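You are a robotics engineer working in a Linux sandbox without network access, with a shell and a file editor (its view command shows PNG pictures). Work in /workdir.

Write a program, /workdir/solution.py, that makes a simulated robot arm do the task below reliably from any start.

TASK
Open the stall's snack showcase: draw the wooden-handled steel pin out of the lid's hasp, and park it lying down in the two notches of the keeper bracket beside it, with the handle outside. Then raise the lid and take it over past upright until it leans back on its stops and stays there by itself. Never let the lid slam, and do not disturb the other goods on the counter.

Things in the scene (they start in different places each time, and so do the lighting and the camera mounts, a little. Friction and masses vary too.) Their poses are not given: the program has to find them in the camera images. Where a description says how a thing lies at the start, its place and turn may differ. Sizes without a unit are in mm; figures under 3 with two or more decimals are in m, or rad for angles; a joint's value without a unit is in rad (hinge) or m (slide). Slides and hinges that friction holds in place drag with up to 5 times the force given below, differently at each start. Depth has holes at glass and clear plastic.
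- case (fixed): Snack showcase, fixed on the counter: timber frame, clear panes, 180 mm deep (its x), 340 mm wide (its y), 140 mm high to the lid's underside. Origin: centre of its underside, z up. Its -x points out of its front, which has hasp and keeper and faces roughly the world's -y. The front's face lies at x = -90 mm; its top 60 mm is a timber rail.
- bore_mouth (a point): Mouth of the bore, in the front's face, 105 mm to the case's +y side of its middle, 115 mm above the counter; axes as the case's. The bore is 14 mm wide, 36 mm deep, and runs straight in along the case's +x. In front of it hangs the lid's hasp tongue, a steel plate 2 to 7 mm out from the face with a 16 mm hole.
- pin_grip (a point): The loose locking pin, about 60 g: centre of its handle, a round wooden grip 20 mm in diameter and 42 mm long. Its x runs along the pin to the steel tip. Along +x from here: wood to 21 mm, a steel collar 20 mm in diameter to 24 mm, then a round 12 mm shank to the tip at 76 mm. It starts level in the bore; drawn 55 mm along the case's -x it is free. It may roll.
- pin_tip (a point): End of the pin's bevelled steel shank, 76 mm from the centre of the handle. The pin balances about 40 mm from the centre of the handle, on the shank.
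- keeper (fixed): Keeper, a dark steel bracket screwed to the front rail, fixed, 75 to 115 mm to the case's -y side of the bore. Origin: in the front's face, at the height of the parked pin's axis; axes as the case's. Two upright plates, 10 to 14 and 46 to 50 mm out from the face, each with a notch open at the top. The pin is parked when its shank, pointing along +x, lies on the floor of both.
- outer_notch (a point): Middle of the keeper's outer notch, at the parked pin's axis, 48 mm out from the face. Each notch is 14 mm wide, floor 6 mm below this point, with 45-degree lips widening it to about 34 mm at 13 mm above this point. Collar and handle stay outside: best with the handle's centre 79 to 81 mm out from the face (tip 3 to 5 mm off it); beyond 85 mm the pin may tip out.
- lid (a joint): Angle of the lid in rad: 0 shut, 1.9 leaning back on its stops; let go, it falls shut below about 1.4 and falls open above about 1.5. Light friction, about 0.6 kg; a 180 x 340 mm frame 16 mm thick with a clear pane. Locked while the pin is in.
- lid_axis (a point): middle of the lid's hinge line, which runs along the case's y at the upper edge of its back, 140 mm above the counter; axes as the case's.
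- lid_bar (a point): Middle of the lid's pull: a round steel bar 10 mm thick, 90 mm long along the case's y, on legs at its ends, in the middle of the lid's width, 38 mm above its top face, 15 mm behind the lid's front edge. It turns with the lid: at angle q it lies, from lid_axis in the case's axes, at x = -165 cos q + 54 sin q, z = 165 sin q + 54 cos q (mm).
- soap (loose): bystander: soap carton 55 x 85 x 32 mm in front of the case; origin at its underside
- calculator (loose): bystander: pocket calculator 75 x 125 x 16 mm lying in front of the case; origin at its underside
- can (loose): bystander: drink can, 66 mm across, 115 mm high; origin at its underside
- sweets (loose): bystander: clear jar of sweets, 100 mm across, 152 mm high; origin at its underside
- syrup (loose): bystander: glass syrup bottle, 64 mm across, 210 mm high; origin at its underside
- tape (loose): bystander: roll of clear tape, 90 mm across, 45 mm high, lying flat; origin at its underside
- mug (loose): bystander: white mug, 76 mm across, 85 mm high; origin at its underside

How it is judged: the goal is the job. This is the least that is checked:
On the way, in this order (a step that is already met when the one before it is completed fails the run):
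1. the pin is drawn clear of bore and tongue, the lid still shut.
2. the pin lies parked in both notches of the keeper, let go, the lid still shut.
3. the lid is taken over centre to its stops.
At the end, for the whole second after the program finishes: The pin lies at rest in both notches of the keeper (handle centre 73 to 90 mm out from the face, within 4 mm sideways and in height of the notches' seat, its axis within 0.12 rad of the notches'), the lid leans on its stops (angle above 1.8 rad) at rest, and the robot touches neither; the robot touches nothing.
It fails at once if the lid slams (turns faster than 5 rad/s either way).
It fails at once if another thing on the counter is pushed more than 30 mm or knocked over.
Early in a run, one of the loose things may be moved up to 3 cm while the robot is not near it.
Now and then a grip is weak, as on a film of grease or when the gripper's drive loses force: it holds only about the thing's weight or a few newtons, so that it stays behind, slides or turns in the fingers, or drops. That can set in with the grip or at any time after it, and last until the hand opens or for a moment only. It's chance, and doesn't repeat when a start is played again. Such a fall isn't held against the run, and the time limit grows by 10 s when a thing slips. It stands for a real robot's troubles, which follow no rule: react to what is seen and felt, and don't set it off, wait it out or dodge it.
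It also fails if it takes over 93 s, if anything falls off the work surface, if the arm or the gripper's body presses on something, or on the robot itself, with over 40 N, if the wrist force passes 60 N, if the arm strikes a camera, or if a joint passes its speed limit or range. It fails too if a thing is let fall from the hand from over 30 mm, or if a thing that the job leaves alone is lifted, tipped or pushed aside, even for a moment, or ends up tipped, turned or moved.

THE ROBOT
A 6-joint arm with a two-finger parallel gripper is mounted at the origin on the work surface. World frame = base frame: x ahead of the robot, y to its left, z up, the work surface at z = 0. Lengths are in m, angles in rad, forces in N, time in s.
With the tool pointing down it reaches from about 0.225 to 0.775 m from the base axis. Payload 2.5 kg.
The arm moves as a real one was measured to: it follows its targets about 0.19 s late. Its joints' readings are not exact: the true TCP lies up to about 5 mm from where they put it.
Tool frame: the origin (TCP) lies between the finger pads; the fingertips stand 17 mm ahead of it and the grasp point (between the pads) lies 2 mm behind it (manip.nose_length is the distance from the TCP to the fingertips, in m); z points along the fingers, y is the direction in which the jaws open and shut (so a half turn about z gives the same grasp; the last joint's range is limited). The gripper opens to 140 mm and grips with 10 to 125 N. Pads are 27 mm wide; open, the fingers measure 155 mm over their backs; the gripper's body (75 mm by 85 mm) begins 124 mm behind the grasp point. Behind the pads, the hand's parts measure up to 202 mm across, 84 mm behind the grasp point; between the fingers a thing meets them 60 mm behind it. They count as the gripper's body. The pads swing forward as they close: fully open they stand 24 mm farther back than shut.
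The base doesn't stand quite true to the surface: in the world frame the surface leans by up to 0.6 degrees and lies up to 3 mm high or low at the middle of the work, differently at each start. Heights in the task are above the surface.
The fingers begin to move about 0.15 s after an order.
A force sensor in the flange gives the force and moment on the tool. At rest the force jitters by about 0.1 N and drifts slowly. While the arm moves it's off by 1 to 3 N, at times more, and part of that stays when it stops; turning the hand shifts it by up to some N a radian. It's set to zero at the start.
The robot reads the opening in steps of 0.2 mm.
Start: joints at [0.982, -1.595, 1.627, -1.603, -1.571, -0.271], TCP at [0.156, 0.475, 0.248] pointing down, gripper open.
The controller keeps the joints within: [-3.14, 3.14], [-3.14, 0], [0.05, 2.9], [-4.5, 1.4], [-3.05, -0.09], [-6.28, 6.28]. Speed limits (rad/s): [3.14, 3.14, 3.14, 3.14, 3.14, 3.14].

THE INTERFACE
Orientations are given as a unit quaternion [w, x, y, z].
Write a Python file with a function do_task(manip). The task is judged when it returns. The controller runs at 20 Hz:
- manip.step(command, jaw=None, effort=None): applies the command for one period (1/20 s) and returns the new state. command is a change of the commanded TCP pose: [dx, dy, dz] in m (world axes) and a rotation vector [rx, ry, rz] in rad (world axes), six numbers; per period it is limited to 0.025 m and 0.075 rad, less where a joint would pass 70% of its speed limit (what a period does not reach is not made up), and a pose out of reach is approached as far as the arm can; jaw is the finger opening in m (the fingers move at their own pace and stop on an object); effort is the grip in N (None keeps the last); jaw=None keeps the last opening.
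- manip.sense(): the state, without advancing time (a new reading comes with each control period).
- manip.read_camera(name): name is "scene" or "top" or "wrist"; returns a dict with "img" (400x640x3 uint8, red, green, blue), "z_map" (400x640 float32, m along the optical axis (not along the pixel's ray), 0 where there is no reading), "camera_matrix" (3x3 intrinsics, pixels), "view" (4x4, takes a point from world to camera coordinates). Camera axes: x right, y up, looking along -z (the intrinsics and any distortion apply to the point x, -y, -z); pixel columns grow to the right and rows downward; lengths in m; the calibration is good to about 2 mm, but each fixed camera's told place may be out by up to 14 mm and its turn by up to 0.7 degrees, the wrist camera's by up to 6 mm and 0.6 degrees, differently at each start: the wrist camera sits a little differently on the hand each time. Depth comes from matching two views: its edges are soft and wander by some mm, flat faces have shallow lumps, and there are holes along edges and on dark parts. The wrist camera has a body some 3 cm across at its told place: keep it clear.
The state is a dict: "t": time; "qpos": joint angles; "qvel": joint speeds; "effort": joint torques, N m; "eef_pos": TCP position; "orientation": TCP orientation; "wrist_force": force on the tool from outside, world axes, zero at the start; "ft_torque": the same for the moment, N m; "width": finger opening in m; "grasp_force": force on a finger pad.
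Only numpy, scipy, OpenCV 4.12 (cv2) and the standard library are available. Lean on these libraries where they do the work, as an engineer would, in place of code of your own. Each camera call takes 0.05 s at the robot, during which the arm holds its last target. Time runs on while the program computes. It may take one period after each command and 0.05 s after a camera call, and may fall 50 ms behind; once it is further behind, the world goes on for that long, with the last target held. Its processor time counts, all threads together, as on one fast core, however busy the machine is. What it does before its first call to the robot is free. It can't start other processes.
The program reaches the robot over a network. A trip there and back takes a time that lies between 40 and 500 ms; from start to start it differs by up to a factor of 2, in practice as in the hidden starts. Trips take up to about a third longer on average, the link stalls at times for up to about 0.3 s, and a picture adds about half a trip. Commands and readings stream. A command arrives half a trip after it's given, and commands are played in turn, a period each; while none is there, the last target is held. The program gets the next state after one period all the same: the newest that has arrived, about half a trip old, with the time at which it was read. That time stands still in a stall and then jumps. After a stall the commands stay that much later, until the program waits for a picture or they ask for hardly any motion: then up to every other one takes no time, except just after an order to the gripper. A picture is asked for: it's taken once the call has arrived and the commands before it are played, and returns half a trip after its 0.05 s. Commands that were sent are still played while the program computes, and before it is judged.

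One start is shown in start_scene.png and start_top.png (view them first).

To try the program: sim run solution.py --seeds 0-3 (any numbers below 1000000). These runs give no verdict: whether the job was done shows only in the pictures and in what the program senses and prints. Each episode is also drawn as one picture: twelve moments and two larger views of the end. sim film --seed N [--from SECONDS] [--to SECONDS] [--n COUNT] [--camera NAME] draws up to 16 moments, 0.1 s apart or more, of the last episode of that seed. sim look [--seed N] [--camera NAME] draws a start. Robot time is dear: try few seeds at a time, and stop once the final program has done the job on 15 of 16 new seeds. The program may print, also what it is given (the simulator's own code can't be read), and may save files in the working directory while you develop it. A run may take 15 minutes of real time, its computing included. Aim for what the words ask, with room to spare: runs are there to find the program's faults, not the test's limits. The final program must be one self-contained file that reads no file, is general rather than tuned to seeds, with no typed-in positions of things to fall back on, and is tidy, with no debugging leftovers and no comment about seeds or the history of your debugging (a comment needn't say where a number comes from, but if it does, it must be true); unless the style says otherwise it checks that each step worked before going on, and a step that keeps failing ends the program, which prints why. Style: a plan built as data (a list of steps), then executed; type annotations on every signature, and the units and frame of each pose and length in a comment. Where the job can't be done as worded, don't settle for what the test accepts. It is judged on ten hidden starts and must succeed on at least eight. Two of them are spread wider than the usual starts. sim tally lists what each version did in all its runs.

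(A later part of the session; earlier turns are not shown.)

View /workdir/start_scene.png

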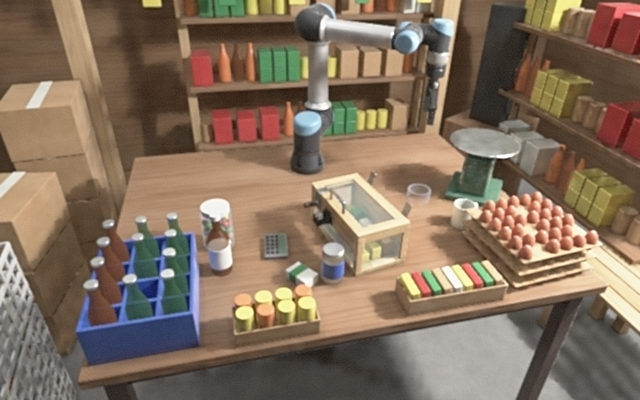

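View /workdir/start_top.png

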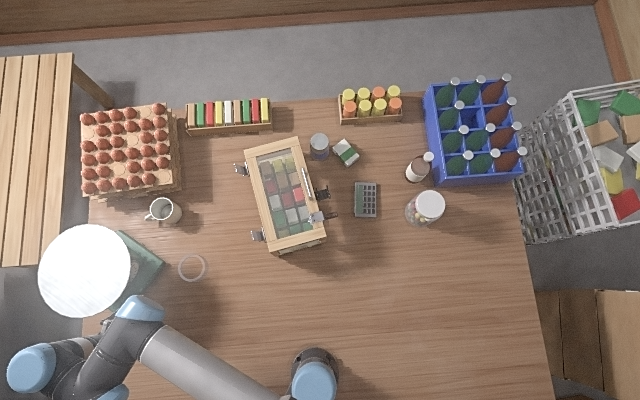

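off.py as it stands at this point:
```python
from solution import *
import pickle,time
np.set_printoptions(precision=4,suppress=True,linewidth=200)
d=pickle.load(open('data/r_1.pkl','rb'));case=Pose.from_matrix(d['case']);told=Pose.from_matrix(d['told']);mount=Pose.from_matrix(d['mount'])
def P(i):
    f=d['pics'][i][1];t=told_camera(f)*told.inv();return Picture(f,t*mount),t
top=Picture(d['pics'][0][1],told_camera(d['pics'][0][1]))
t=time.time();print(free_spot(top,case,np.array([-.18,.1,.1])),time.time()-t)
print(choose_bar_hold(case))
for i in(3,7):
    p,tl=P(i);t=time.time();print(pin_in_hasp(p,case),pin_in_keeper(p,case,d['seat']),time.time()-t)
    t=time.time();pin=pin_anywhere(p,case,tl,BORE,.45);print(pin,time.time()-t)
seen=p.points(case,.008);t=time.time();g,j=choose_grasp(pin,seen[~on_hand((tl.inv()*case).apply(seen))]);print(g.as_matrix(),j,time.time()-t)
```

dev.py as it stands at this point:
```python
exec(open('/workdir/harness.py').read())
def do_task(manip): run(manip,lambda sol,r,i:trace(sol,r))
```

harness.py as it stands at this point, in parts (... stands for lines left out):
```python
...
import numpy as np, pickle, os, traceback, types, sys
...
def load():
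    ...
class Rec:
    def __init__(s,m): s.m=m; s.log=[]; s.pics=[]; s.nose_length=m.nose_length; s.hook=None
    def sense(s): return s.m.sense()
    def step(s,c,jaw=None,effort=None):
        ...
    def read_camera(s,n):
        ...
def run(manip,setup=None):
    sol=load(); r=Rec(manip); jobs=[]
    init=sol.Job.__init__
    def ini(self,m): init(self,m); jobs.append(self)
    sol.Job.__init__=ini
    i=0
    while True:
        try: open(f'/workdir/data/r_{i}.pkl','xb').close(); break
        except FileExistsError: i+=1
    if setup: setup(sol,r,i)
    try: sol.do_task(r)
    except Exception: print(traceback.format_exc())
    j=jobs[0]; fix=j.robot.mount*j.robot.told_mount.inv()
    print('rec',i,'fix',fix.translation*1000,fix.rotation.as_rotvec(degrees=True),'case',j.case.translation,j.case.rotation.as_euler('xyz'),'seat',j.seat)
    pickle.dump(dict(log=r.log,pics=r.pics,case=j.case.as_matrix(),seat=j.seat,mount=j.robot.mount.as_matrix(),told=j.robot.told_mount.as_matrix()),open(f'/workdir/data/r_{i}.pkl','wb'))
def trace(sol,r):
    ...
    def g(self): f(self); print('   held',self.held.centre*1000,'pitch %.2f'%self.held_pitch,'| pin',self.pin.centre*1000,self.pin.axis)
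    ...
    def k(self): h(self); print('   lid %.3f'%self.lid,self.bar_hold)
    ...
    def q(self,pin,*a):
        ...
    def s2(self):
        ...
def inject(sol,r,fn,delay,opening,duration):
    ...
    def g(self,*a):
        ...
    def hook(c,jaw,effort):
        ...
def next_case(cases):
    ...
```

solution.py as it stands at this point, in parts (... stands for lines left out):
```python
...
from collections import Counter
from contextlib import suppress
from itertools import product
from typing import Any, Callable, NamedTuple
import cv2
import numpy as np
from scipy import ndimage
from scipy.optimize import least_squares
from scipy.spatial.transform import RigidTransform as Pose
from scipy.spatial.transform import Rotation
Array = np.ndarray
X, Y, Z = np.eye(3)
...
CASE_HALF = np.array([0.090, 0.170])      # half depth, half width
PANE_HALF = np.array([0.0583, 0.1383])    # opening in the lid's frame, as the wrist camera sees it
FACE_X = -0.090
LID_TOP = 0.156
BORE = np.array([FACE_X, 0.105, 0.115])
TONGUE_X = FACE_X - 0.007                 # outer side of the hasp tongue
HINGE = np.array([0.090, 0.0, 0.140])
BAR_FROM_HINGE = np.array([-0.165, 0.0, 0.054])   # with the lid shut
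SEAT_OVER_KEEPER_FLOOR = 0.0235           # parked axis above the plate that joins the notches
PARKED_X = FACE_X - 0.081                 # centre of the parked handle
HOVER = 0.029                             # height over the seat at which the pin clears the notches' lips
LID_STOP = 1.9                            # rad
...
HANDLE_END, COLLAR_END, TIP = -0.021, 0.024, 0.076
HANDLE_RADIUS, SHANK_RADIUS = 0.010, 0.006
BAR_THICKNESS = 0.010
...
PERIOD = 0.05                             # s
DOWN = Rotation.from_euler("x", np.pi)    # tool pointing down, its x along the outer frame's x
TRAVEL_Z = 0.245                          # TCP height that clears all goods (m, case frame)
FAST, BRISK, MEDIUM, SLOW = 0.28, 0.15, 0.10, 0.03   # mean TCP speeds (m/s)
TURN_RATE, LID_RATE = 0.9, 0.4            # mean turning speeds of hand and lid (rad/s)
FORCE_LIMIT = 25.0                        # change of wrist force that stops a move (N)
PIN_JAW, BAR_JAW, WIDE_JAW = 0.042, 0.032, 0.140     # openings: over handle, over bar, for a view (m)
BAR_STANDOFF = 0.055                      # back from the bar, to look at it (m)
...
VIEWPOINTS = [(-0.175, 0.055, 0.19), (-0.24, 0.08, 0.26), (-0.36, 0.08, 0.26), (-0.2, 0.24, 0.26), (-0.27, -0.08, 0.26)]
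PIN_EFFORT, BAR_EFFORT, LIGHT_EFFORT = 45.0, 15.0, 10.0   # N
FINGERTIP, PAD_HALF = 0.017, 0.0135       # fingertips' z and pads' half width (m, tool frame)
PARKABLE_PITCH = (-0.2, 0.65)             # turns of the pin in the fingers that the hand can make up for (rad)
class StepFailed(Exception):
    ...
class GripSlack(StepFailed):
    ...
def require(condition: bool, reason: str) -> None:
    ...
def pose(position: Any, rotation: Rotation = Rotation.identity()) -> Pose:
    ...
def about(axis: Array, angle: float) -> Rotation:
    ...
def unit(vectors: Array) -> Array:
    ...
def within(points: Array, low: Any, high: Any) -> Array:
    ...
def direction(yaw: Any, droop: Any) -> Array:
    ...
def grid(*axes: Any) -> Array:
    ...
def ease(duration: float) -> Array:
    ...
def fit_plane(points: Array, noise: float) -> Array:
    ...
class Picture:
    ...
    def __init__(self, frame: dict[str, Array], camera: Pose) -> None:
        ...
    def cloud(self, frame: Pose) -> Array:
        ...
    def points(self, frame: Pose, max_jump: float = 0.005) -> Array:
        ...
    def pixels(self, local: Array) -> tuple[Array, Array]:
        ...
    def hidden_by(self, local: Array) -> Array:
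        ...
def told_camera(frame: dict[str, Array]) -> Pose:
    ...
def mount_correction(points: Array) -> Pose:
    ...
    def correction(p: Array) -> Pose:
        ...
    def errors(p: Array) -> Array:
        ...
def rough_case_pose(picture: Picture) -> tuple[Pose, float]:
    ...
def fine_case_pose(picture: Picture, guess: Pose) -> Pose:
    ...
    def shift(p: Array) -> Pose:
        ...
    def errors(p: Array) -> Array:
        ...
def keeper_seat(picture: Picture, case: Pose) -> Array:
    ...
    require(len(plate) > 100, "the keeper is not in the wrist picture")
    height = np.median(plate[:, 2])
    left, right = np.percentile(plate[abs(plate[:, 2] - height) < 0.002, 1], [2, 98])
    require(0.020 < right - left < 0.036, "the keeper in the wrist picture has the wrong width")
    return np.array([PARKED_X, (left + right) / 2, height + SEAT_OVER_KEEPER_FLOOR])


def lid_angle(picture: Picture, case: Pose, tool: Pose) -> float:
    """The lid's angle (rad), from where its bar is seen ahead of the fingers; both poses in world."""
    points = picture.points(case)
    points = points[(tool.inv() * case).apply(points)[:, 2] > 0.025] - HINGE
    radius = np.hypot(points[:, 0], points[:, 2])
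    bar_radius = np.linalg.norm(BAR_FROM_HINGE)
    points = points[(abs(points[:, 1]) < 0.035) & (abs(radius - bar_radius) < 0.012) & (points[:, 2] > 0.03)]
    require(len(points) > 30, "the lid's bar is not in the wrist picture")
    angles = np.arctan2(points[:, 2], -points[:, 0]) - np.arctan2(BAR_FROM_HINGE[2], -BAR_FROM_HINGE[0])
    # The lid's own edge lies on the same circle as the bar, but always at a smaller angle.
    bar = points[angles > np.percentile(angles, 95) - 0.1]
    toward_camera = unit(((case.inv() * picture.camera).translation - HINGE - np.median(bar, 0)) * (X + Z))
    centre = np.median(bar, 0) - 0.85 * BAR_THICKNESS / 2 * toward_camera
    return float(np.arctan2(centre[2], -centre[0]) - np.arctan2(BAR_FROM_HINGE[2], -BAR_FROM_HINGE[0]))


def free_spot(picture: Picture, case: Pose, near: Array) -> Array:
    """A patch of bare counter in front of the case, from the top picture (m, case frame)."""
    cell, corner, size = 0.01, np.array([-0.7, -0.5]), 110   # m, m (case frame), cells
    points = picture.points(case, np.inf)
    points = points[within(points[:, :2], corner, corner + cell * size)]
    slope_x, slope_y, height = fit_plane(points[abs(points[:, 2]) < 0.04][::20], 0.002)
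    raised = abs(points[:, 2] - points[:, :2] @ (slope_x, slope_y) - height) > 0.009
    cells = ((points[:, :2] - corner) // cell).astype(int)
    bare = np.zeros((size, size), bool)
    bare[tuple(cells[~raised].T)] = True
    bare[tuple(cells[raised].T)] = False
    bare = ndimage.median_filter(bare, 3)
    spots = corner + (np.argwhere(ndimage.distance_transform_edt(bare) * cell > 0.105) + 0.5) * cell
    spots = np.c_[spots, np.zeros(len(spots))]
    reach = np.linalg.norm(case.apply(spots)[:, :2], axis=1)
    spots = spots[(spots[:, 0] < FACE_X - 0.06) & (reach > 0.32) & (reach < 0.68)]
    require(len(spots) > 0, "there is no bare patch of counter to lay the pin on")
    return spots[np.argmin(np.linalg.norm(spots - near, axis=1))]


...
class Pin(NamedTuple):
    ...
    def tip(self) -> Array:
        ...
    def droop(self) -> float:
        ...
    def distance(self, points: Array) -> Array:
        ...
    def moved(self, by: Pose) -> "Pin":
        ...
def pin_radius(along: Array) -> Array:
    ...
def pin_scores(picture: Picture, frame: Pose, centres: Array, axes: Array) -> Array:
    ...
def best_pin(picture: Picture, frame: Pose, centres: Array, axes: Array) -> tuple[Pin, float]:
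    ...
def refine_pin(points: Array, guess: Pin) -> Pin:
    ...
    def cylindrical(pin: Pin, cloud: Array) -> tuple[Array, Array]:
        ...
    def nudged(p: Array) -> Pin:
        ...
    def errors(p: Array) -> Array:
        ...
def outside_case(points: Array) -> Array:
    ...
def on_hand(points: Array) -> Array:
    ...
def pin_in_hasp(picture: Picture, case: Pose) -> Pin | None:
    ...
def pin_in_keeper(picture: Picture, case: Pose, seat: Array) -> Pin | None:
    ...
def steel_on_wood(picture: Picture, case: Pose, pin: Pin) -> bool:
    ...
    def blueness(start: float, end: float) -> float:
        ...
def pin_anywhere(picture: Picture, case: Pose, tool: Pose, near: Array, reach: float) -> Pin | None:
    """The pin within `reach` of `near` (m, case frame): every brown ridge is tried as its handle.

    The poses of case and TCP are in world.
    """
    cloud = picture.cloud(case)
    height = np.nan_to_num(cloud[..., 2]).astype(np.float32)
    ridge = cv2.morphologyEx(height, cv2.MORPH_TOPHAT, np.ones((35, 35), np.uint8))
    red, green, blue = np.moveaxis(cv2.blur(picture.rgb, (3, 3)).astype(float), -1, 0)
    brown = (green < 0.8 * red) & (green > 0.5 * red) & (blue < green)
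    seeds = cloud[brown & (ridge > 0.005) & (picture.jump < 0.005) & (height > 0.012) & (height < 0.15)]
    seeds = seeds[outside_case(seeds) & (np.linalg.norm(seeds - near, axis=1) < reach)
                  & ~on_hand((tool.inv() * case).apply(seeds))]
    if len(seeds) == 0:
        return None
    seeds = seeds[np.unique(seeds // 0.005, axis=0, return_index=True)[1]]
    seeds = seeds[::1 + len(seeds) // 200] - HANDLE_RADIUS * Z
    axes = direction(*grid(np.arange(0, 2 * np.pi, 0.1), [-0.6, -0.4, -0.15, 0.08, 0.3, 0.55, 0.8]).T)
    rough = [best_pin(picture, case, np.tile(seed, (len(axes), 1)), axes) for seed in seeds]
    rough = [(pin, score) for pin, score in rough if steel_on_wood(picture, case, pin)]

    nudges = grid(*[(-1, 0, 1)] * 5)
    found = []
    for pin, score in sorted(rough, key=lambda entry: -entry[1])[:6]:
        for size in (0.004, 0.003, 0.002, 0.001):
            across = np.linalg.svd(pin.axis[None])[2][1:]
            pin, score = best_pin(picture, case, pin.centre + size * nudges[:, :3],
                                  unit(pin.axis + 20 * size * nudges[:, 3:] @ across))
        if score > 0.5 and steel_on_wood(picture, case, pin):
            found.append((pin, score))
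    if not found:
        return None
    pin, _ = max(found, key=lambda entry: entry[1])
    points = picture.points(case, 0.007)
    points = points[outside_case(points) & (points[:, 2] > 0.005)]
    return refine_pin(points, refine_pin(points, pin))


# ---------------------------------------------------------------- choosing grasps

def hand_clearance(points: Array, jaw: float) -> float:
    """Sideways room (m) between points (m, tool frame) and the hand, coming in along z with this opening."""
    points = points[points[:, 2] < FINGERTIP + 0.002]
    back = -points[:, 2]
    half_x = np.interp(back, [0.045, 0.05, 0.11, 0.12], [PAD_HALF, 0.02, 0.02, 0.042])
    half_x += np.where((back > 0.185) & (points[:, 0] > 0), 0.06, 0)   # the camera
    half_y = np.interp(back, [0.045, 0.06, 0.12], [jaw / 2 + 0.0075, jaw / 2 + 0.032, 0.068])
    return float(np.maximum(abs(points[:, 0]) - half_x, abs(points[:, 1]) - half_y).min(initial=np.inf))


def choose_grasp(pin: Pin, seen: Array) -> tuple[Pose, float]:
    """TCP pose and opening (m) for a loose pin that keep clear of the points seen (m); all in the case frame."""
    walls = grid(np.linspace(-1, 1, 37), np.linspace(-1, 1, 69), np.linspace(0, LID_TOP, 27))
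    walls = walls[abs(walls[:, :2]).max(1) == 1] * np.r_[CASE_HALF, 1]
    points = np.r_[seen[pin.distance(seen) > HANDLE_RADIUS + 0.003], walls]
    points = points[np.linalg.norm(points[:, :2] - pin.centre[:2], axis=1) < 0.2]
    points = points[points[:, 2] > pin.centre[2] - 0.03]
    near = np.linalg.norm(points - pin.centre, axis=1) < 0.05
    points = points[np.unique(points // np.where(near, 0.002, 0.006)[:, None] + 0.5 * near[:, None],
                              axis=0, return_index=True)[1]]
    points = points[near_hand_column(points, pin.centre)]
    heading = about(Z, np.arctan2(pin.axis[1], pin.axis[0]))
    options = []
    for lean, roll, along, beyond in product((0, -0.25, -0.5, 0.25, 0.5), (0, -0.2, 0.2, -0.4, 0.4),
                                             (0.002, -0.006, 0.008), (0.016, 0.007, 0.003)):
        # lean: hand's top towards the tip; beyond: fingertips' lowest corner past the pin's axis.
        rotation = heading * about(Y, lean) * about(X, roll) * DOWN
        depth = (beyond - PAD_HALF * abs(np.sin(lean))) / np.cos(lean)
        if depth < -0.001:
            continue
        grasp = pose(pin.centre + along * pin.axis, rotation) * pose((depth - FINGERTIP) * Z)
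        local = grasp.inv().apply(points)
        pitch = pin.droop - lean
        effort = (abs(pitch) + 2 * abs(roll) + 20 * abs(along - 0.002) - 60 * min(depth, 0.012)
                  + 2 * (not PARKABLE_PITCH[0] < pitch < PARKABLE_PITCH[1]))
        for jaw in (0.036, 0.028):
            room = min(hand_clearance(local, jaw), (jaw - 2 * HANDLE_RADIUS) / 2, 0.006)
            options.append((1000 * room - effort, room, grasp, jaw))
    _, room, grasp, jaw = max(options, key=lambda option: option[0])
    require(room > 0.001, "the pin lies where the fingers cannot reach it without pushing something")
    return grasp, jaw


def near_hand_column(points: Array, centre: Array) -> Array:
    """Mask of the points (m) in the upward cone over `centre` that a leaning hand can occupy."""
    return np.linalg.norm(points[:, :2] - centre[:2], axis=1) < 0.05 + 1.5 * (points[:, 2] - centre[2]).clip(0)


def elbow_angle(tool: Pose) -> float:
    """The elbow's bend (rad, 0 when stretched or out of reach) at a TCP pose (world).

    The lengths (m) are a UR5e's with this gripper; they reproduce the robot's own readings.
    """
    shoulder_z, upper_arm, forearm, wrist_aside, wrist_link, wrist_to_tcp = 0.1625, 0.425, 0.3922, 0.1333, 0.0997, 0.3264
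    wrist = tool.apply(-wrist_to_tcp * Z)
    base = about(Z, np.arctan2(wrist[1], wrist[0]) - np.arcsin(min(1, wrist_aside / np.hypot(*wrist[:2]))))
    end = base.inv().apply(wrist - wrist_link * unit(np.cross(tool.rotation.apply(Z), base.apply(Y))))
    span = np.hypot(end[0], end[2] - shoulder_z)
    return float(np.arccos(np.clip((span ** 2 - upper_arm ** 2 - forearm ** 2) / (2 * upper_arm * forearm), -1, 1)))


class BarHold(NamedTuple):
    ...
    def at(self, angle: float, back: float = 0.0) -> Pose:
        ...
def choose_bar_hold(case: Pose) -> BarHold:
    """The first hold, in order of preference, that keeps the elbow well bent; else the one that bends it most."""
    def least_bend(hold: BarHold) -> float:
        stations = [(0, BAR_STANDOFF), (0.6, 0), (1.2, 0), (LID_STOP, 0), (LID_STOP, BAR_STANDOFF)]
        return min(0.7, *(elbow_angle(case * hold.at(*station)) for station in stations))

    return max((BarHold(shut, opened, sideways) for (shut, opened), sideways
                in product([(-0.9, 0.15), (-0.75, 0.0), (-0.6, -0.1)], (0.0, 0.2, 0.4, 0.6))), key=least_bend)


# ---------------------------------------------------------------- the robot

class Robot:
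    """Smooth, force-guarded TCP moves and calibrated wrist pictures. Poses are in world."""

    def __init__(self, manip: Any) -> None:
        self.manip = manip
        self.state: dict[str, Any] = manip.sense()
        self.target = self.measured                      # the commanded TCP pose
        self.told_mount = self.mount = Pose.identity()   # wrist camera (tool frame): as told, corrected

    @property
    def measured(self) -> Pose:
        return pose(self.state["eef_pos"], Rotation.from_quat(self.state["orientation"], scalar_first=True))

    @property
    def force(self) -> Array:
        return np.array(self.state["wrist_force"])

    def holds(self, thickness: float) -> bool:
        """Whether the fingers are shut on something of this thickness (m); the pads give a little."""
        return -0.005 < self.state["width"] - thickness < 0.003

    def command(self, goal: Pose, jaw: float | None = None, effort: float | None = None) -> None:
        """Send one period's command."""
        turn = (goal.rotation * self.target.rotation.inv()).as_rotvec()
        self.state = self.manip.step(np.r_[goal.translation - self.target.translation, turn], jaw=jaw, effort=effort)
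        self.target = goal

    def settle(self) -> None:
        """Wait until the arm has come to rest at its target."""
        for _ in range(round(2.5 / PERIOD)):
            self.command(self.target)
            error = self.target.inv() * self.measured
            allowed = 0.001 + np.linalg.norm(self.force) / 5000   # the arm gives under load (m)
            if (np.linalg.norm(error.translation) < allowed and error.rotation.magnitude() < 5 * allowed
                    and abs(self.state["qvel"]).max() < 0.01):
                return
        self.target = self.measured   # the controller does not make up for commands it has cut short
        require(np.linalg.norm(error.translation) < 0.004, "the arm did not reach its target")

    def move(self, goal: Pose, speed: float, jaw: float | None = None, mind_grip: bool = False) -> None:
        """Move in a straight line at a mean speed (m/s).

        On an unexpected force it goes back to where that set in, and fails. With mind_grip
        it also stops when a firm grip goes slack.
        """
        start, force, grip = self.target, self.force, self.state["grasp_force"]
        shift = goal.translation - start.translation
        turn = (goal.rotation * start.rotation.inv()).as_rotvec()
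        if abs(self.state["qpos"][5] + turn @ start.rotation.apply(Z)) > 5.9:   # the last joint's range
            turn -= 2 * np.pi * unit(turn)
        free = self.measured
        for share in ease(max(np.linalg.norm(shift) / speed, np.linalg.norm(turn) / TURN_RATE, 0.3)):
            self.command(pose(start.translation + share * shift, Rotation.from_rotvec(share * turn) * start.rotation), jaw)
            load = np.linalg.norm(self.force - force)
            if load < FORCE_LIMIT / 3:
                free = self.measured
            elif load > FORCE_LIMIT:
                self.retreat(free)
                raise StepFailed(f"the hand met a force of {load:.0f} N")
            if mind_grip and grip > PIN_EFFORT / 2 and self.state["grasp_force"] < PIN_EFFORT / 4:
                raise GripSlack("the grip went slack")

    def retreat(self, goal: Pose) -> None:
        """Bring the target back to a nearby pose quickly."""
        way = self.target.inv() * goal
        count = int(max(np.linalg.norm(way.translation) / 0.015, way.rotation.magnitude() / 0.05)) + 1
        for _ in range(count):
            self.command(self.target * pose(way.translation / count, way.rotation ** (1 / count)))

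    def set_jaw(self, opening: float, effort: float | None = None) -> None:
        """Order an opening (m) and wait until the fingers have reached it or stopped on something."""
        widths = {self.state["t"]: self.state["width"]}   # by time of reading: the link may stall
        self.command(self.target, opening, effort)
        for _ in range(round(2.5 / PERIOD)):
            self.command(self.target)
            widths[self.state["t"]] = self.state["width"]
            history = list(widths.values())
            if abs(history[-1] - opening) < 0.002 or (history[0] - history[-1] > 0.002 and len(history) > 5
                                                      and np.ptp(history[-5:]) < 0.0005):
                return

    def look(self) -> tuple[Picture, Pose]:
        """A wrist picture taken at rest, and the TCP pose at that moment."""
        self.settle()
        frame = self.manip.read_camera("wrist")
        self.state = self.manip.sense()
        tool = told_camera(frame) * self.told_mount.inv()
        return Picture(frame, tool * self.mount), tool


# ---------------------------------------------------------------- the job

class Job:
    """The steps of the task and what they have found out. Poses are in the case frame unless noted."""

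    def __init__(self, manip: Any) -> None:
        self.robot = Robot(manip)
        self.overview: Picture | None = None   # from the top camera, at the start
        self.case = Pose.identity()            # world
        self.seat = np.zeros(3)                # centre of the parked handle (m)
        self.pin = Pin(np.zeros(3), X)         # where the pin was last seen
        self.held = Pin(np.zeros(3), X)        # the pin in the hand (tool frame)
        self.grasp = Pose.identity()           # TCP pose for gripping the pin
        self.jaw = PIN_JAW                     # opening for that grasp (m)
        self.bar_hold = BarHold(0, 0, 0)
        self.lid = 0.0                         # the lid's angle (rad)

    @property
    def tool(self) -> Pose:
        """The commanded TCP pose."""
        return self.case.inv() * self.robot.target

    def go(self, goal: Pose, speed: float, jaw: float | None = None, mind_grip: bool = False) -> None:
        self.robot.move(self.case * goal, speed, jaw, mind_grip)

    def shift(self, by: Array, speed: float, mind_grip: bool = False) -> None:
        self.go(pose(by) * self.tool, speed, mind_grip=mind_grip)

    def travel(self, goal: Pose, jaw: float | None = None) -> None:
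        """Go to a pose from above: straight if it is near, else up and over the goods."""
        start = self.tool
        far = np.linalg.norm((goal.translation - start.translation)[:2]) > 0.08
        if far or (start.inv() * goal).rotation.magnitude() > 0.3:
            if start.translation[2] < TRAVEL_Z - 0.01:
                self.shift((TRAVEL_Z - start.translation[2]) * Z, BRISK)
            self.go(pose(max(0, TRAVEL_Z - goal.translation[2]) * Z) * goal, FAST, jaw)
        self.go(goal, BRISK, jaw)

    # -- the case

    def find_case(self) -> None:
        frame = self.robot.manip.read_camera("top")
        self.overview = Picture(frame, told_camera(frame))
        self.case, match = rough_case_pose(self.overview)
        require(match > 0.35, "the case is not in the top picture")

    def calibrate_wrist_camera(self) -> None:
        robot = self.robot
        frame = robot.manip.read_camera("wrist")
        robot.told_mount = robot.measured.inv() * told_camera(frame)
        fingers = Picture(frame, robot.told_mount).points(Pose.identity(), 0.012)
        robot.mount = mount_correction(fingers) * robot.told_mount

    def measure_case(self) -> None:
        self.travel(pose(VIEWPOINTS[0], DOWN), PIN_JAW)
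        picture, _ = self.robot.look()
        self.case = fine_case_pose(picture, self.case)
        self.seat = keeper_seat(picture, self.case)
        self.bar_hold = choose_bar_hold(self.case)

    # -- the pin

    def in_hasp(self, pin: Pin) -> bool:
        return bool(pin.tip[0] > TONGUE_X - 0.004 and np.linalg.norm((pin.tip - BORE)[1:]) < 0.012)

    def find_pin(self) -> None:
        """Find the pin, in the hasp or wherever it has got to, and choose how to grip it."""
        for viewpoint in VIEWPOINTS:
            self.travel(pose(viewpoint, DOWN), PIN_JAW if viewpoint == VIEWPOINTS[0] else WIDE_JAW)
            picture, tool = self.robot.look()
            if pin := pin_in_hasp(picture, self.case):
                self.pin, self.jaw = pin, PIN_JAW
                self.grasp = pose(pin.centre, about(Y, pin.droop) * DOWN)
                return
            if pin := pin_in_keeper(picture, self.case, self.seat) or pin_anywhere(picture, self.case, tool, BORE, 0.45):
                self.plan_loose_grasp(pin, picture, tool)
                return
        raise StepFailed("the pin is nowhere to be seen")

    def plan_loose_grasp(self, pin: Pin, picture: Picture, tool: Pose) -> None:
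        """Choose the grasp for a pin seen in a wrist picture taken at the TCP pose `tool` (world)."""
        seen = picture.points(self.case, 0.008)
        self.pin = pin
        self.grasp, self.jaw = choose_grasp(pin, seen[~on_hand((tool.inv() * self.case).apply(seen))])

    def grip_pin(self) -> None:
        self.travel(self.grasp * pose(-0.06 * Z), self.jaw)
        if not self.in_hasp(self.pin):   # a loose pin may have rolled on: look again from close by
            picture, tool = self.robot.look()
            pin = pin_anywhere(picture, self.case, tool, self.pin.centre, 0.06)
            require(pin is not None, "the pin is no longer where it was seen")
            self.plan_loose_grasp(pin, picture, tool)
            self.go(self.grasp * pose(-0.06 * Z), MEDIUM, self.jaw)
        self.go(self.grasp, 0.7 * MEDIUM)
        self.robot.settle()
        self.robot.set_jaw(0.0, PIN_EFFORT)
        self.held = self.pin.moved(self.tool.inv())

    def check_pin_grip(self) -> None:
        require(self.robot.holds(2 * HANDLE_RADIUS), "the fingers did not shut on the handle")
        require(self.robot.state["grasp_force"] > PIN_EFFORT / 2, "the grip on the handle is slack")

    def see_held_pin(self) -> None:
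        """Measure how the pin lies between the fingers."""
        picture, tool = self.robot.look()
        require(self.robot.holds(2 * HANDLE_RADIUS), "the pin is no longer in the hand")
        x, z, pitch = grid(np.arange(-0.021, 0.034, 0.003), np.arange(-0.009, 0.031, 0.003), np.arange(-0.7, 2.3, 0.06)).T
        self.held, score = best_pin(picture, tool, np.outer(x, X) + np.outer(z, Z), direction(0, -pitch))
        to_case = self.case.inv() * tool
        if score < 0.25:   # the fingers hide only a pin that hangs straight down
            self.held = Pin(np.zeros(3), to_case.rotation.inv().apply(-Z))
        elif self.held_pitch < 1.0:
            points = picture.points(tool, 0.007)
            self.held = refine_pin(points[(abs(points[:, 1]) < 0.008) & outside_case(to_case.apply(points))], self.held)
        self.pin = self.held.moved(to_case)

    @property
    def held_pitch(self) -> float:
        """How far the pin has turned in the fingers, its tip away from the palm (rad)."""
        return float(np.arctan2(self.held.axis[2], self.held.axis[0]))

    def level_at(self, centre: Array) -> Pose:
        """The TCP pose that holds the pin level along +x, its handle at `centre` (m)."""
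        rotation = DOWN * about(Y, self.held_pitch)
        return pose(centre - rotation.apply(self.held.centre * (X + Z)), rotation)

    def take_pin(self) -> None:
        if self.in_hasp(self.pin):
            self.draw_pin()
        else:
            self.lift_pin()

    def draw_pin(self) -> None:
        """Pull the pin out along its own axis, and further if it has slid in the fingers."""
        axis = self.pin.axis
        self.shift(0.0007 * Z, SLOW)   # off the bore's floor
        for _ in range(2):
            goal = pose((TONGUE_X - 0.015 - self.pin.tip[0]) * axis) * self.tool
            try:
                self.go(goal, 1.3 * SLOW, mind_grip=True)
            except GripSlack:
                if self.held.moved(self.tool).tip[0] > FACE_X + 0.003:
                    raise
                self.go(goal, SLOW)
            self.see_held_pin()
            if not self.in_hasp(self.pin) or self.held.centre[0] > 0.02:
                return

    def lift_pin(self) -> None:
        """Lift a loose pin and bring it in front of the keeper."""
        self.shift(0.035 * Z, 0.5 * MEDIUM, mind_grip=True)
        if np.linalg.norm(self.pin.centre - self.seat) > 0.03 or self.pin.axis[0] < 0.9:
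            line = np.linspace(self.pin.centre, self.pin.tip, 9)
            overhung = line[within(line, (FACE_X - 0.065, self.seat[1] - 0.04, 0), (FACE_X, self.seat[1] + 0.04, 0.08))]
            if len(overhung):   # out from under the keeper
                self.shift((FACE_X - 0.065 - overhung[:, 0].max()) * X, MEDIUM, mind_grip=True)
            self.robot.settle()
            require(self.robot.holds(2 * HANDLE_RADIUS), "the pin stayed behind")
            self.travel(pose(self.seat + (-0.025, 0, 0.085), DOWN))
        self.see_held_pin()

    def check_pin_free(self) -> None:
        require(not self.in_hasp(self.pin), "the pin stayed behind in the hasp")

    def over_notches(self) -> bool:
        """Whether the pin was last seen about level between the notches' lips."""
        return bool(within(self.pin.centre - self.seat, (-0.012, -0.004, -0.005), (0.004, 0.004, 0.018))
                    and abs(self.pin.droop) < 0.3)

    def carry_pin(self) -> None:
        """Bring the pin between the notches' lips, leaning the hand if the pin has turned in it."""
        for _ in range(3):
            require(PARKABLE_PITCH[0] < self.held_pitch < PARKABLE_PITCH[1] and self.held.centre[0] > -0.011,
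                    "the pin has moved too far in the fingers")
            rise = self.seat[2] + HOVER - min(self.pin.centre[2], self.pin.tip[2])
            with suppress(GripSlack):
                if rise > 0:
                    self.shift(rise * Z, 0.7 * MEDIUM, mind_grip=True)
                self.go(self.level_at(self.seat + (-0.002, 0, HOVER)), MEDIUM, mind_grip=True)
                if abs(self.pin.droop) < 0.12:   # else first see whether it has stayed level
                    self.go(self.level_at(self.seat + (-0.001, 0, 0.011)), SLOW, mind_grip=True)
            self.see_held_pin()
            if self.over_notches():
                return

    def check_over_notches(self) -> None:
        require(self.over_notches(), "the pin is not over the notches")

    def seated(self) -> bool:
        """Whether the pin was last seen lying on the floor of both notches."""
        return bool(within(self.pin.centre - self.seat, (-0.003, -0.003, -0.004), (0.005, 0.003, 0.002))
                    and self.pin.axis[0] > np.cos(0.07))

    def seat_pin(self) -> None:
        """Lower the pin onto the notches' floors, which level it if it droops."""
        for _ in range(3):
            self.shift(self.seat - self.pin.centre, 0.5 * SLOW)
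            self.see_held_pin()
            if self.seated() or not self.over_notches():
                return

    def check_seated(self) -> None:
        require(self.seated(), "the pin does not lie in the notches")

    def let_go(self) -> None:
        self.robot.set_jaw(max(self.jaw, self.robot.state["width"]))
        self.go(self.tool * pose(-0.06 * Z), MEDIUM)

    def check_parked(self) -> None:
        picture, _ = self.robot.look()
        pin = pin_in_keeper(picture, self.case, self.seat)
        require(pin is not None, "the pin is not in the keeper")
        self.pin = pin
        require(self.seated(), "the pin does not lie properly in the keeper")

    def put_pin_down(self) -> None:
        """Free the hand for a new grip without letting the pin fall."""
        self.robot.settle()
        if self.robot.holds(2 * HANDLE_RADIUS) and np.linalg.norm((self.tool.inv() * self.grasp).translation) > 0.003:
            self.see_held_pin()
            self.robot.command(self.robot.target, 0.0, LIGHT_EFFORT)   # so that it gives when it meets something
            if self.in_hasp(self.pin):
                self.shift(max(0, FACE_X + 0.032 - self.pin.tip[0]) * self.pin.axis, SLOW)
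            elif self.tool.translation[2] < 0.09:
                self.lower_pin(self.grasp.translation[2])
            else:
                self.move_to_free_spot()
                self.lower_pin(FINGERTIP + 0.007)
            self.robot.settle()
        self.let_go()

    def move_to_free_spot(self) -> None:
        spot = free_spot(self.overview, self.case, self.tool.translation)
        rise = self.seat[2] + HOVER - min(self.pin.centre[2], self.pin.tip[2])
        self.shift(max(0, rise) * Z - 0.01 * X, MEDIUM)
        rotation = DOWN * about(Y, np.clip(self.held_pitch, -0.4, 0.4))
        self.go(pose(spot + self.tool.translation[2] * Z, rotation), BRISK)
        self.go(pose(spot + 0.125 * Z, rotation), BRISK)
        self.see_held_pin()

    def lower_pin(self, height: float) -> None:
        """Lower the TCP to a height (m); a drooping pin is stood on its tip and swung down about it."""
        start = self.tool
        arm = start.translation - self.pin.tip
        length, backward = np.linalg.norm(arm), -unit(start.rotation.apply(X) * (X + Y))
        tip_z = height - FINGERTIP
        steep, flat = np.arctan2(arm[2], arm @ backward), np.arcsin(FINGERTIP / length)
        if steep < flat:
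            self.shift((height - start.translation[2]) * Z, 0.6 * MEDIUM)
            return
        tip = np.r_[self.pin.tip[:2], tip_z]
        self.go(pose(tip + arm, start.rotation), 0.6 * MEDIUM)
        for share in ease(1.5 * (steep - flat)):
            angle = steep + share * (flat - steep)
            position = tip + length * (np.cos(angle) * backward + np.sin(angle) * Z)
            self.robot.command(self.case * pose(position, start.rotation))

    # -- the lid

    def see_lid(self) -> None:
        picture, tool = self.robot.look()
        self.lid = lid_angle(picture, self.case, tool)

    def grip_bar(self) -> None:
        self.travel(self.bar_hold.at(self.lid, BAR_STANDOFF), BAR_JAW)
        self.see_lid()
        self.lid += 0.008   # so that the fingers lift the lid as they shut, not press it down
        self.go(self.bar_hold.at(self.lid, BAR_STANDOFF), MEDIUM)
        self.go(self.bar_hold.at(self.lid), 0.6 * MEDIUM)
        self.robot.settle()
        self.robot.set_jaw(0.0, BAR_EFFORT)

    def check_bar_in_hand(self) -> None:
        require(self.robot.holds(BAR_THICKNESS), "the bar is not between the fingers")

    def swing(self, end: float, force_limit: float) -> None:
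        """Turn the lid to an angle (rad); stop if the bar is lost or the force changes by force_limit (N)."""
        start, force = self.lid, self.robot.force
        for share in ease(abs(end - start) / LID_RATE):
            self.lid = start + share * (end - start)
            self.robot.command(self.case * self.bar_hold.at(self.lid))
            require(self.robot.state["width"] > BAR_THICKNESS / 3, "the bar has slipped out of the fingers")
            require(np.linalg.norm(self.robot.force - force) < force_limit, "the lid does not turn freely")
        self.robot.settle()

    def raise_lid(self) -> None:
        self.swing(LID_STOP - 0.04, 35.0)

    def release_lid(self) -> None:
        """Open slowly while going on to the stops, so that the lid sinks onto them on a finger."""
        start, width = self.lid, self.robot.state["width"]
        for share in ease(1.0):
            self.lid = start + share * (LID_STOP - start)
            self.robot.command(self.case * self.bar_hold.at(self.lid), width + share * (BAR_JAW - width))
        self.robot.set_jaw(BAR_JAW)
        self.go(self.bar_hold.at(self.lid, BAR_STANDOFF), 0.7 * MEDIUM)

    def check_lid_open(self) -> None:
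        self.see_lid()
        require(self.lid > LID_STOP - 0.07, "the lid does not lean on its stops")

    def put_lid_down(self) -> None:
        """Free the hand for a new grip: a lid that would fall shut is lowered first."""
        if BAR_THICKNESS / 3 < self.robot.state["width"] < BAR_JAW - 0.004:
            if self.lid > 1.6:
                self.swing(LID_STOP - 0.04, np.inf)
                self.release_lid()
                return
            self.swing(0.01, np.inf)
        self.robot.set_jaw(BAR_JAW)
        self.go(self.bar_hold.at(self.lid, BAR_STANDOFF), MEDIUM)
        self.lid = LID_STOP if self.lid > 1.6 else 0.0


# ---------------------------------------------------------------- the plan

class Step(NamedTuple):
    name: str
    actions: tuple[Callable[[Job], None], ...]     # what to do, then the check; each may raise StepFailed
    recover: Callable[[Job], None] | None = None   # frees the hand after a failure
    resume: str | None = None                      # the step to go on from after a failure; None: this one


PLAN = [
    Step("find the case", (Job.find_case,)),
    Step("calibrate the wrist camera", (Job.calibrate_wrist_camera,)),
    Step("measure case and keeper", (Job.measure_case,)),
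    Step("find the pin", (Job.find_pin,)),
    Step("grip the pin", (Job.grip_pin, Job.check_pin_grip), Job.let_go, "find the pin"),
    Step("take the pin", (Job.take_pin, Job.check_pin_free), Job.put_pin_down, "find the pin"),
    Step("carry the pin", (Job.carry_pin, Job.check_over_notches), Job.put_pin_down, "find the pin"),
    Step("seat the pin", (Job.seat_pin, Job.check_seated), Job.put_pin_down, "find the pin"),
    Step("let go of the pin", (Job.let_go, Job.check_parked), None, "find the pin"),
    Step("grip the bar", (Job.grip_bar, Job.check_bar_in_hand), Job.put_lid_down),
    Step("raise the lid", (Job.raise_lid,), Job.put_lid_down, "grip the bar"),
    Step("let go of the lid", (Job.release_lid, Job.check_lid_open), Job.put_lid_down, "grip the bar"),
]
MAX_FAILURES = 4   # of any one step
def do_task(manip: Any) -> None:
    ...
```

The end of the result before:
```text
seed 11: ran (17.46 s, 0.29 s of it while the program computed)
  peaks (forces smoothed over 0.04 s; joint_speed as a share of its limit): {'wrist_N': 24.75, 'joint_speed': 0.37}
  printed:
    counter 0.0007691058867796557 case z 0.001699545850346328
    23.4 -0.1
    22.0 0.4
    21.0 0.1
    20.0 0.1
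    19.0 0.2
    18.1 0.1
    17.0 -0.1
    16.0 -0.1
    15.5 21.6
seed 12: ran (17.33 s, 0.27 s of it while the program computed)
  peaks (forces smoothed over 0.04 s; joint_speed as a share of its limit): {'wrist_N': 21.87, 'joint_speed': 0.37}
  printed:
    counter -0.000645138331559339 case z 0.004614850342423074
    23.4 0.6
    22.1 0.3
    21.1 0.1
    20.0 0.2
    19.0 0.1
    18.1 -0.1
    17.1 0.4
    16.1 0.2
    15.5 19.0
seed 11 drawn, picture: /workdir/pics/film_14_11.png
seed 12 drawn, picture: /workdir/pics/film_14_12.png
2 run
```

```bash
cd /workdir; python3 - <<'E'
s=open('solution.py').read()
def between(a,b,new):
    global s
    i=s.index(a); j=s.index(b,i); s=s[:i]+new+s[j:]
def rep(a,b):
    global s
    assert s.count(a)==1,(a,s.count(a)); s=s.replace(a,b)

between("def hand_clearance(","def elbow_angle(",'''def hand_clearance(points: Array, jaw: float) -> float:
    """Sideways room (m) between points (m, tool frame) and the hand, coming in along z with this opening."""
    points = points[points[:, 2] < FINGERTIP + 0.002]
    back = -points[:, 2]
    half_x = np.interp(back, [0.045, 0.05, 0.11, 0.12], [PAD_HALF, 0.02, 0.02, 0.042])
    half_x += np.where((back > 0.185) & (points[:, 0] > 0), 0.06, 0)   # the camera
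    half_y = np.interp(back, [0.045, 0.06, 0.12], [jaw / 2 + 0.0075, jaw / 2 + 0.032, 0.068])
    return float(np.maximum(abs(points[:, 0]) - half_x, abs(points[:, 1]) - half_y).min(initial=np.inf))


def obstacles_round(pin: Pin, seen: Array) -> Array:
    """The points seen, and the case's walls, that a hand reaching for the pin might meet (m, case frame)."""
    walls = grid(np.linspace(-1, 1, 37), np.linspace(-1, 1, 69), np.linspace(0, LID_TOP, 27))
    walls = walls[abs(walls[:, :2]).max(1) == 1] * np.r_[CASE_HALF, 1]
    points = np.r_[seen[pin.distance(seen) > HANDLE_RADIUS + 0.005], walls]
    offsets = points - pin.centre
    points = points[(offsets[:, 2] > -0.03)
                    & (np.linalg.norm(offsets[:, :2], axis=1) < 0.045 + 1.8 * offsets[:, 2].clip(0))]
    close = np.linalg.norm(points - pin.centre, axis=1) < 0.05
    return np.r_[thinned(points[close], 0.002), thinned(points[~close], 0.006)]


def choose_grasp(pin: Pin, seen: Array) -> tuple[Pose, float]:
    """TCP pose and opening (m) for a loose pin that keep clear of the points seen (m); all in the case frame."""
    obstacles = obstacles_round(pin, seen)
    heading = about(Z, np.arctan2(pin.axis[1], pin.axis[0]))
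    options = []
    # lean: of the hand towards the tip; roll: about the pin; along: the pads' place on the
    # handle; beyond: how far the fingertips' leading corner reaches past the pin's axis.
    for lean, roll, along, beyond in product((0, -0.25, -0.5, 0.25, 0.5, 0.75), (0, -0.2, 0.2, -0.4, 0.4),
                                             (0.002, -0.007, 0.011), (0.017, 0.007, 0.004)):
        pitch = pin.droop - lean
        if abs(pitch) > 1.0:
            continue
        span = beyond / max(abs(np.sin(pitch)), beyond / (2 * PAD_HALF))   # of the pad's width, on the pin
        contact = np.array([np.sign(pitch) * (span / 2 - PAD_HALF), 0,
                            FINGERTIP - beyond / np.cos(pitch) + span / 2 * np.tan(abs(pitch))])
        grasp = pose(pin.centre + along * pin.axis, heading * about(Y, lean) * about(X, roll) * DOWN) * pose(-contact)
        local = grasp.inv().apply(obstacles)
        awkward = (abs(pitch) + 2 * abs(roll) + 30 * abs(along - 0.002) + 0.01 / beyond
                   + 1.5 * (not PARKABLE_PITCH[0] < pitch < PARKABLE_PITCH[1]))
        for jaw in (0.036, 0.028):
            room = min(hand_clearance(local, jaw), jaw / 2 - HANDLE_RADIUS, 0.006)
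            options.append(((room > 0.001, 1000 * room - awkward), grasp, jaw))
    (fits, _), grasp, jaw = max(options, key=lambda option: option[0])
    require(fits, "the pin lies where the fingers cannot reach it without pushing something")
    return grasp, jaw


def backed_off(grasp: Pose) -> Pose:
    """A TCP pose (case frame) drawn back along the fingers, at least to the height of the lid."""
    return grasp * pose(-max(0.06, (LID_TOP - grasp.translation[2]) / -grasp.rotation.apply(Z)[2]) * Z)


''')
rep('''def ease(''','''def thinned(points: Array, cell: float) -> Array:
    """One of the points (m) from each cube of the given size (m)."""
    return points[np.unique(points // cell, axis=0, return_index=True)[1]]


def ease(''')
rep("    seeds = seeds[np.unique(seeds // 0.005, axis=0, return_index=True)[1]]\n","    seeds = thinned(seeds, 0.005)\n")
between("def lid_angle(","def free_spot(",'''def lid_angle(picture: Picture, case: Pose, tool: Pose) -> float:
    """The lid's angle (rad), from where its bar is seen ahead of the fingers; both poses in world."""
    def angle_of(offsets: Array) -> Array:
        return np.arctan2(offsets[..., 2], -offsets[..., 0]) - np.arctan2(BAR_FROM_HINGE[2], -BAR_FROM_HINGE[0])

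    points = picture.points(case)
    points = points[~on_hand((tool.inv() * case).apply(points)) & (abs(points[:, 1]) < 0.035)] - HINGE
    on_circle = abs(np.hypot(points[:, 0], points[:, 2]) - np.linalg.norm(BAR_FROM_HINGE)) < 0.012
    points = points[on_circle & (abs(angle_of(points) - LID_STOP / 2) < LID_STOP / 2 + 0.12)]
    require(len(points) > 30, "the lid's bar is not in the wrist picture")
    # The lid's own edge lies on the same circle as the bar, but always at a smaller angle.
    surface = np.median(points[angle_of(points) > np.percentile(angle_of(points), 95) - 0.1], 0)
    to_camera = unit(((case.inv() * picture.camera).translation - HINGE - surface) * (X + Z))
    return float(angle_of(surface - 0.85 * BAR_THICKNESS / 2 * to_camera))


''')
# robot
rep('''        self.told_mount = self.mount =''','''        self.jaw: float = self.state["width"]            # the ordered opening (m)
        self.told_mount = self.mount =''')
rep('''    def holds(self''','''    @property
    def gripping(self) -> bool:
        """Whether the fingers, ordered shut, press on something, however weakly."""
        return self.jaw == 0 and self.state["width"] > 0.003 and self.state["grasp_force"] > 0.05

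    def holds(self''')
rep('''        self.target = goal

    def settle''','''        self.target, self.jaw = goal, self.jaw if jaw is None else jaw

    def settle''')
rep('''    def look(self)''','''    def ease_grip(self) -> None:
        """Grip lightly, so that what is held gives way when it meets something."""
        self.command(self.target, 0.0, LIGHT_EFFORT)

    def look(self)''')
between("    def grip_pin(","    def check_pin_grip(",'''    def grip_pin(self) -> None:
        self.travel(backed_off(self.grasp), self.jaw)
        if not self.in_hasp(self.pin):   # a loose pin may have rolled on: look again from close by
            self.go(self.grasp * pose(-0.07 * Z), BRISK)
            picture, tool = self.robot.look()
            pin = pin_anywhere(picture, self.case, tool, self.pin.centre, 0.06)
            require(pin is not None, "the pin is no longer where it was seen")
            self.plan_loose_grasp(pin, picture, tool)
            if (self.tool.inv() * self.grasp).rotation.magnitude() > 0.15:
                self.go(backed_off(self.tool), BRISK)
                self.travel(backed_off(self.grasp), self.jaw)
            self.go(self.grasp * pose(-0.05 * Z), MEDIUM, self.jaw)
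        self.go(self.grasp, 0.6 * MEDIUM)
        self.robot.settle()
        self.robot.set_jaw(0.0, PIN_EFFORT)
        self.held = self.pin.moved(self.tool.inv())

''')
rep('''        require(self.robot.holds(2 * HANDLE_RADIUS), "the pin is no longer in the hand")''','''        require(self.robot.gripping, "the pin is no longer in the hand")''')
rep('''        rotation = DOWN * about(Y, self.held_pitch)
''','''        rotation = DOWN * about(Y, np.clip(self.held_pitch, *PARKABLE_PITCH))
''')
between("    def lift_pin(","    def check_pin_free(",'''    def lift_pin(self) -> None:
        """Lift a loose pin and bring it in front of the keeper."""
        try:
            self.go(self.grasp * pose(-0.04 * Z), 0.5 * MEDIUM, mind_grip=True)
        except GripSlack:
            self.robot.ease_grip()
            self.go(self.grasp * pose(-0.002 * Z), SLOW)
            raise
        self.see_held_pin()
        if np.linalg.norm(self.pin.centre - self.seat) > 0.06 or self.pin.axis[0] < 0.7:
            line = np.linspace(self.pin.centre + HANDLE_END * self.pin.axis, self.pin.tip, 11)
            overhung = line[within(line, (FACE_X - 0.065, self.seat[1] - 0.04, 0), (FACE_X, BORE[1] + 0.03, 0.09))]
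            if len(overhung):   # out from under keeper and hasp
                self.shift((FACE_X - 0.065 - overhung[:, 0].max()) * X, MEDIUM)
            self.travel(self.level_at(self.seat + (-0.025, 0, 0.075)))
            self.see_held_pin()

''')
between("    def let_go(","    def check_parked(",'''    def let_go(self) -> None:
        self.robot.set_jaw(self.jaw)
        self.go(backed_off(self.tool), MEDIUM)

''')
between("    def put_pin_down(","    # -- the lid",'''    def put_pin_down(self) -> None:
        """Free the hand for a new grip without letting the pin fall: back into the bore, or onto the counter."""
        self.robot.settle()
        if self.robot.gripping and np.linalg.norm((self.tool.inv() * self.grasp).translation) > 0.004:
            self.see_held_pin()
            self.robot.ease_grip()
            if not (self.in_hasp(self.pin) and self.push_pin_back()):
                self.lay_pin_on_counter()
        self.let_go()

    def push_pin_back(self) -> bool:
        """Push the pin back into the bore. If it does not go in far enough to stay, pull it clear."""
        self.shift(max(0, FACE_X + 0.032 - self.pin.tip[0]) * self.pin.axis, SLOW)
        self.see_held_pin()
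        if self.pin.tip[0] > FACE_X + 0.008:
            return True
        self.shift((TONGUE_X - 0.015 - self.pin.tip[0]) * X, SLOW)
        self.see_held_pin()
        return False

    def lay_pin_on_counter(self) -> None:
        """Lay the pin on a bare patch; one that droops is stood on its tip and swung down about it."""
        release_z, tip_z = 0.028, 0.006   # heights of the TCP and of the pin's tip on letting go (m)
        spot = free_spot(self.overview, self.case, self.tool.translation)
        rise = self.seat[2] + HOVER - min(self.pin.centre[2], self.pin.tip[2])
        self.shift(max(0, rise) * Z - 0.01 * X, MEDIUM)
        rotation = DOWN * about(Y, np.clip(self.held_pitch, -0.4, 0))
        spot = spot + (0.045 - rotation.apply(self.held.tip)[0]) * X
        self.go(pose(spot + self.tool.translation[2] * Z, rotation), BRISK)
        self.go(pose(spot + 0.125 * Z, rotation), BRISK)
        self.see_held_pin()

        arm = self.tool.translation - self.pin.tip
        if arm[2] < release_z - tip_z:
            self.go(pose(spot + release_z * Z, rotation), 0.6 * MEDIUM)
        else:
            pivot, length = np.r_[self.pin.tip[:2], tip_z], np.linalg.norm(arm)
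            steep, flat = np.arctan2(arm[2], -arm[0]), np.arcsin((release_z - tip_z) / length)
            self.go(pose(pivot + arm, rotation), 0.6 * MEDIUM)
            for share in ease(1.5 * (steep - flat)):
                position = pivot - length * direction(0, steep + share * (flat - steep))
                self.robot.command(self.case * pose(position, rotation))
        self.robot.settle()

''')
between("    def check_bar_in_hand(","    def release_lid(",'''    def check_bar_grip(self) -> None:
        require(self.robot.holds(BAR_THICKNESS), "the fingers did not shut on the bar")
        require(self.robot.state["grasp_force"] > BAR_EFFORT / 3, "the grip on the bar is slack")

    def swing(self, end: float, watch: Callable[[], None] = lambda: None) -> None:
        """Turn the lid to an angle (rad), calling `watch` in every period."""
        start = self.lid
        for share in ease(abs(end - start) / LID_RATE):
            self.lid = start + share * (end - start)
            self.robot.command(self.case * self.bar_hold.at(self.lid))
            watch()
        self.robot.settle()

    def raise_lid(self) -> None:
        """Take the lid over to just short of its stops."""
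        def watch() -> None:
            require(self.robot.state["width"] > BAR_THICKNESS / 3, "the bar has slipped out of the fingers")
            require(np.linalg.norm(self.robot.force - force) < 35, "the lid does not turn freely")
            if self.lid < 0.7:   # higher up it is safer to go on: the lid gets lighter
                self.check_bar_grip()

        force = self.robot.force
        self.swing(LID_STOP - 0.04, watch)

''')
between("    def put_lid_down(","# ---------------------------------------------------------------- the plan",'''    def put_lid_down(self) -> None:
        """Free the hand for a new grip, having brought the lid to where it stays: shut or on its stops."""
        falls_open = self.lid > 1.6
        if self.robot.gripping and falls_open:
            self.swing(LID_STOP - 0.04)
            self.release_lid()
        else:
            if self.robot.gripping:
                self.swing(min(self.lid, 0.0))
            self.robot.set_jaw(BAR_JAW)
            self.go(self.bar_hold.at(self.lid, BAR_STANDOFF), MEDIUM)
        self.lid = LID_STOP if falls_open else 0.0


''')
rep("Job.check_bar_in_hand","Job.check_bar_grip")
open('solution.py','w').write(s)
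h=open('harness.py').read()
h=h.replace("    print('rec',i,","""    L=[(j_,st) for _,j_,st in r.log]; cur=1; weak=[]; wmax=0
    for j_,st in L:
        if j_ is not None: cur=j_
        if cur==0 and 0<st['grasp_force']<7: weak.append((round(st['t'],1),round(st['width']*1000,1),round(st['grasp_force'],1)))
    print('weak',len(weak),weak[::max(1,len(weak)//8)])
    print('rec',i,""")
open('harness.py','w').write(h)
E
cat > off.py <<'E'
from solution import *
import pickle,time,sys
np.set_printoptions(precision=4,suppress=True,linewidth=200)
for r,ks in((7,(8,9)),(5,(6,7)),(6,(8,9))):
  d=pickle.load(open(f'data/r_{r}.pkl','rb'));case=Pose.from_matrix(d['case']);told=Pose.from_matrix(d['told']);mount=Pose.from_matrix(d['mount'])
  def P(i):
    f=d['pics'][i][1];t=told_camera(f)*told.inv();return Picture(f,t*mount),t
  for i in ks:
    p,tl=P(i);t=time.time();pin=pin_anywhere(p,case,tl,BORE,.45);t1=time.time()-t
    seen=p.points(case,.008);t=time.time();g,j=choose_grasp(pin,seen[~on_hand((tl.inv()*case).apply(seen))]);print(pin,t1,pin.moved(g.inv()),j,time.time()-t)
  print([lid_angle(P(i)[0],case,P(i)[1]) for i in(-2,-1)])
  for c,a in [((-.115,.105,.011),np.pi),((-.115,d['seat'][1],.011),np.pi),((-.105,.06,.011),np.pi/2),((-.12,.06,.011),np.pi/2),((-.14,.06,.011),np.pi/2),((-.13,.06,.011),2.3),((-.168,d['seat'][1],.011),0)]:
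    q=Pin(np.array(c),direction(a,.08));sn=seen[(pin.distance(seen)>.016)&~on_hand((tl.inv()*case).apply(seen))];p2,t2=P(2);s2=p2.points(case,.008);sn=np.r_[sn,s2[~on_hand((t2.inv()*case).apply(s2))&(s2[:,1]<.08)]]
    if r==7:
      try: g,j=choose_grasp(q,sn);print('  ',c,a,g.rotation.apply(Z),q.moved(g.inv()),j)
      except StepFailed as e: print('  ',c,a,e)
E
python3 off.py
```

```text
Pin(centre=array([-0.2653,  0.2027,  0.0112]), axis=array([ 0.9969,  0.0183, -0.0761])) 1.0758483409881592 Pin(centre=array([-0.002 , -0.    ,  0.0109]), axis=array([ 0.9971, -0.    ,  0.0761])) 0.036 0.569042444229126
Pin(centre=array([-0.2657,  0.2044,  0.0125]), axis=array([ 0.9969, -0.0015, -0.0783])) 0.8484416007995605 Pin(centre=array([-0.002 ,  0.    ,  0.0109]), axis=array([ 0.9969, -0.    ,  0.0783])) 0.036 0.49367356300354004
[-0.01450153869017401, 1.9097590811368845]
   (-0.115, 0.105, 0.011) 3.141592653589793 [ 0.6816  0.     -0.7317] Pin(centre=array([ 0.0087, -0.    ,  0.0157]), axis=array([ 0.7838,  0.    , -0.621 ])) 0.036
   (-0.115, np.float64(0.027245763587713176), 0.011) 3.141592653589793 [ 0.6816  0.     -0.7317] Pin(centre=array([ 0.0017, -0.    ,  0.0213]), axis=array([ 0.7838,  0.    , -0.621 ])) 0.036
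   (-0.105, 0.06, 0.011) 1.5707963267948966 the pin lies where the fingers cannot reach it without pushing something
   (-0.12, 0.06, 0.011) 1.5707963267948966 the pin lies where the fingers cannot reach it without pushing something
   (-0.14, 0.06, 0.011) 1.5707963267948966 [ 0.1987 -0.4699 -0.8601] Pin(centre=array([0.015 , 0.0006, 0.012 ]), axis=array([ 0.9131,  0.081 , -0.3996])) 0.028
   (-0.13, 0.06, 0.011) 2.3 [ 0.3194 -0.3575 -0.8776] Pin(centre=array([ 0.0068, -0.    ,  0.0156]), axis=array([ 0.9131, -0.    , -0.4078])) 0.036
   (-0.168, np.float64(0.027245763587713176), 0.011) 0 [ 0. -0. -1.] Pin(centre=array([ 0.007 , -0.    ,  0.0116]), axis=array([ 0.9968, -0.    ,  0.0799])) 0.036
Pin(centre=array([-0.1942,  0.1029,  0.011 ]), axis=array([ 0.9972, -0.005 , -0.0742])) 0.9256856441497803 Pin(centre=array([-0.002 ,  0.    ,  0.0108]), axis=array([ 0.9972, -0.    ,  0.0742])) 0.036 0.5763771533966064
Pin(centre=array([-0.1931,  0.1037,  0.0115]), axis=array([ 0.9968,  0.0099, -0.0788])) 0.8320505619049072 Pin(centre=array([-0.002 ,  0.    ,  0.0109]), axis=array([ 0.9969, -0.    ,  0.0788])) 0.036 0.5949959754943848
[-0.011717815046429159, 1.898813143189578]
Pin(centre=array([-0.21  ,  0.0993,  0.0109]), axis=array([ 0.9973,  0.0008, -0.0739])) 0.9387280941009521 Pin(centre=array([-0.002 , -0.    ,  0.0108]), axis=array([ 0.9973, -0.    ,  0.0739])) 0.036 0.6240708827972412
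Pin(centre=array([-0.2092,  0.0992,  0.0109]), axis=array([ 0.9965,  0.0181, -0.0821])) 0.7425096035003662 Pin(centre=array([-0.002 ,  0.    ,  0.0109]), axis=array([0.9966, 0.    , 0.0821])) 0.036 0.6290936470031738
[-0.003090093610805089, 1.9021592984110018]
```

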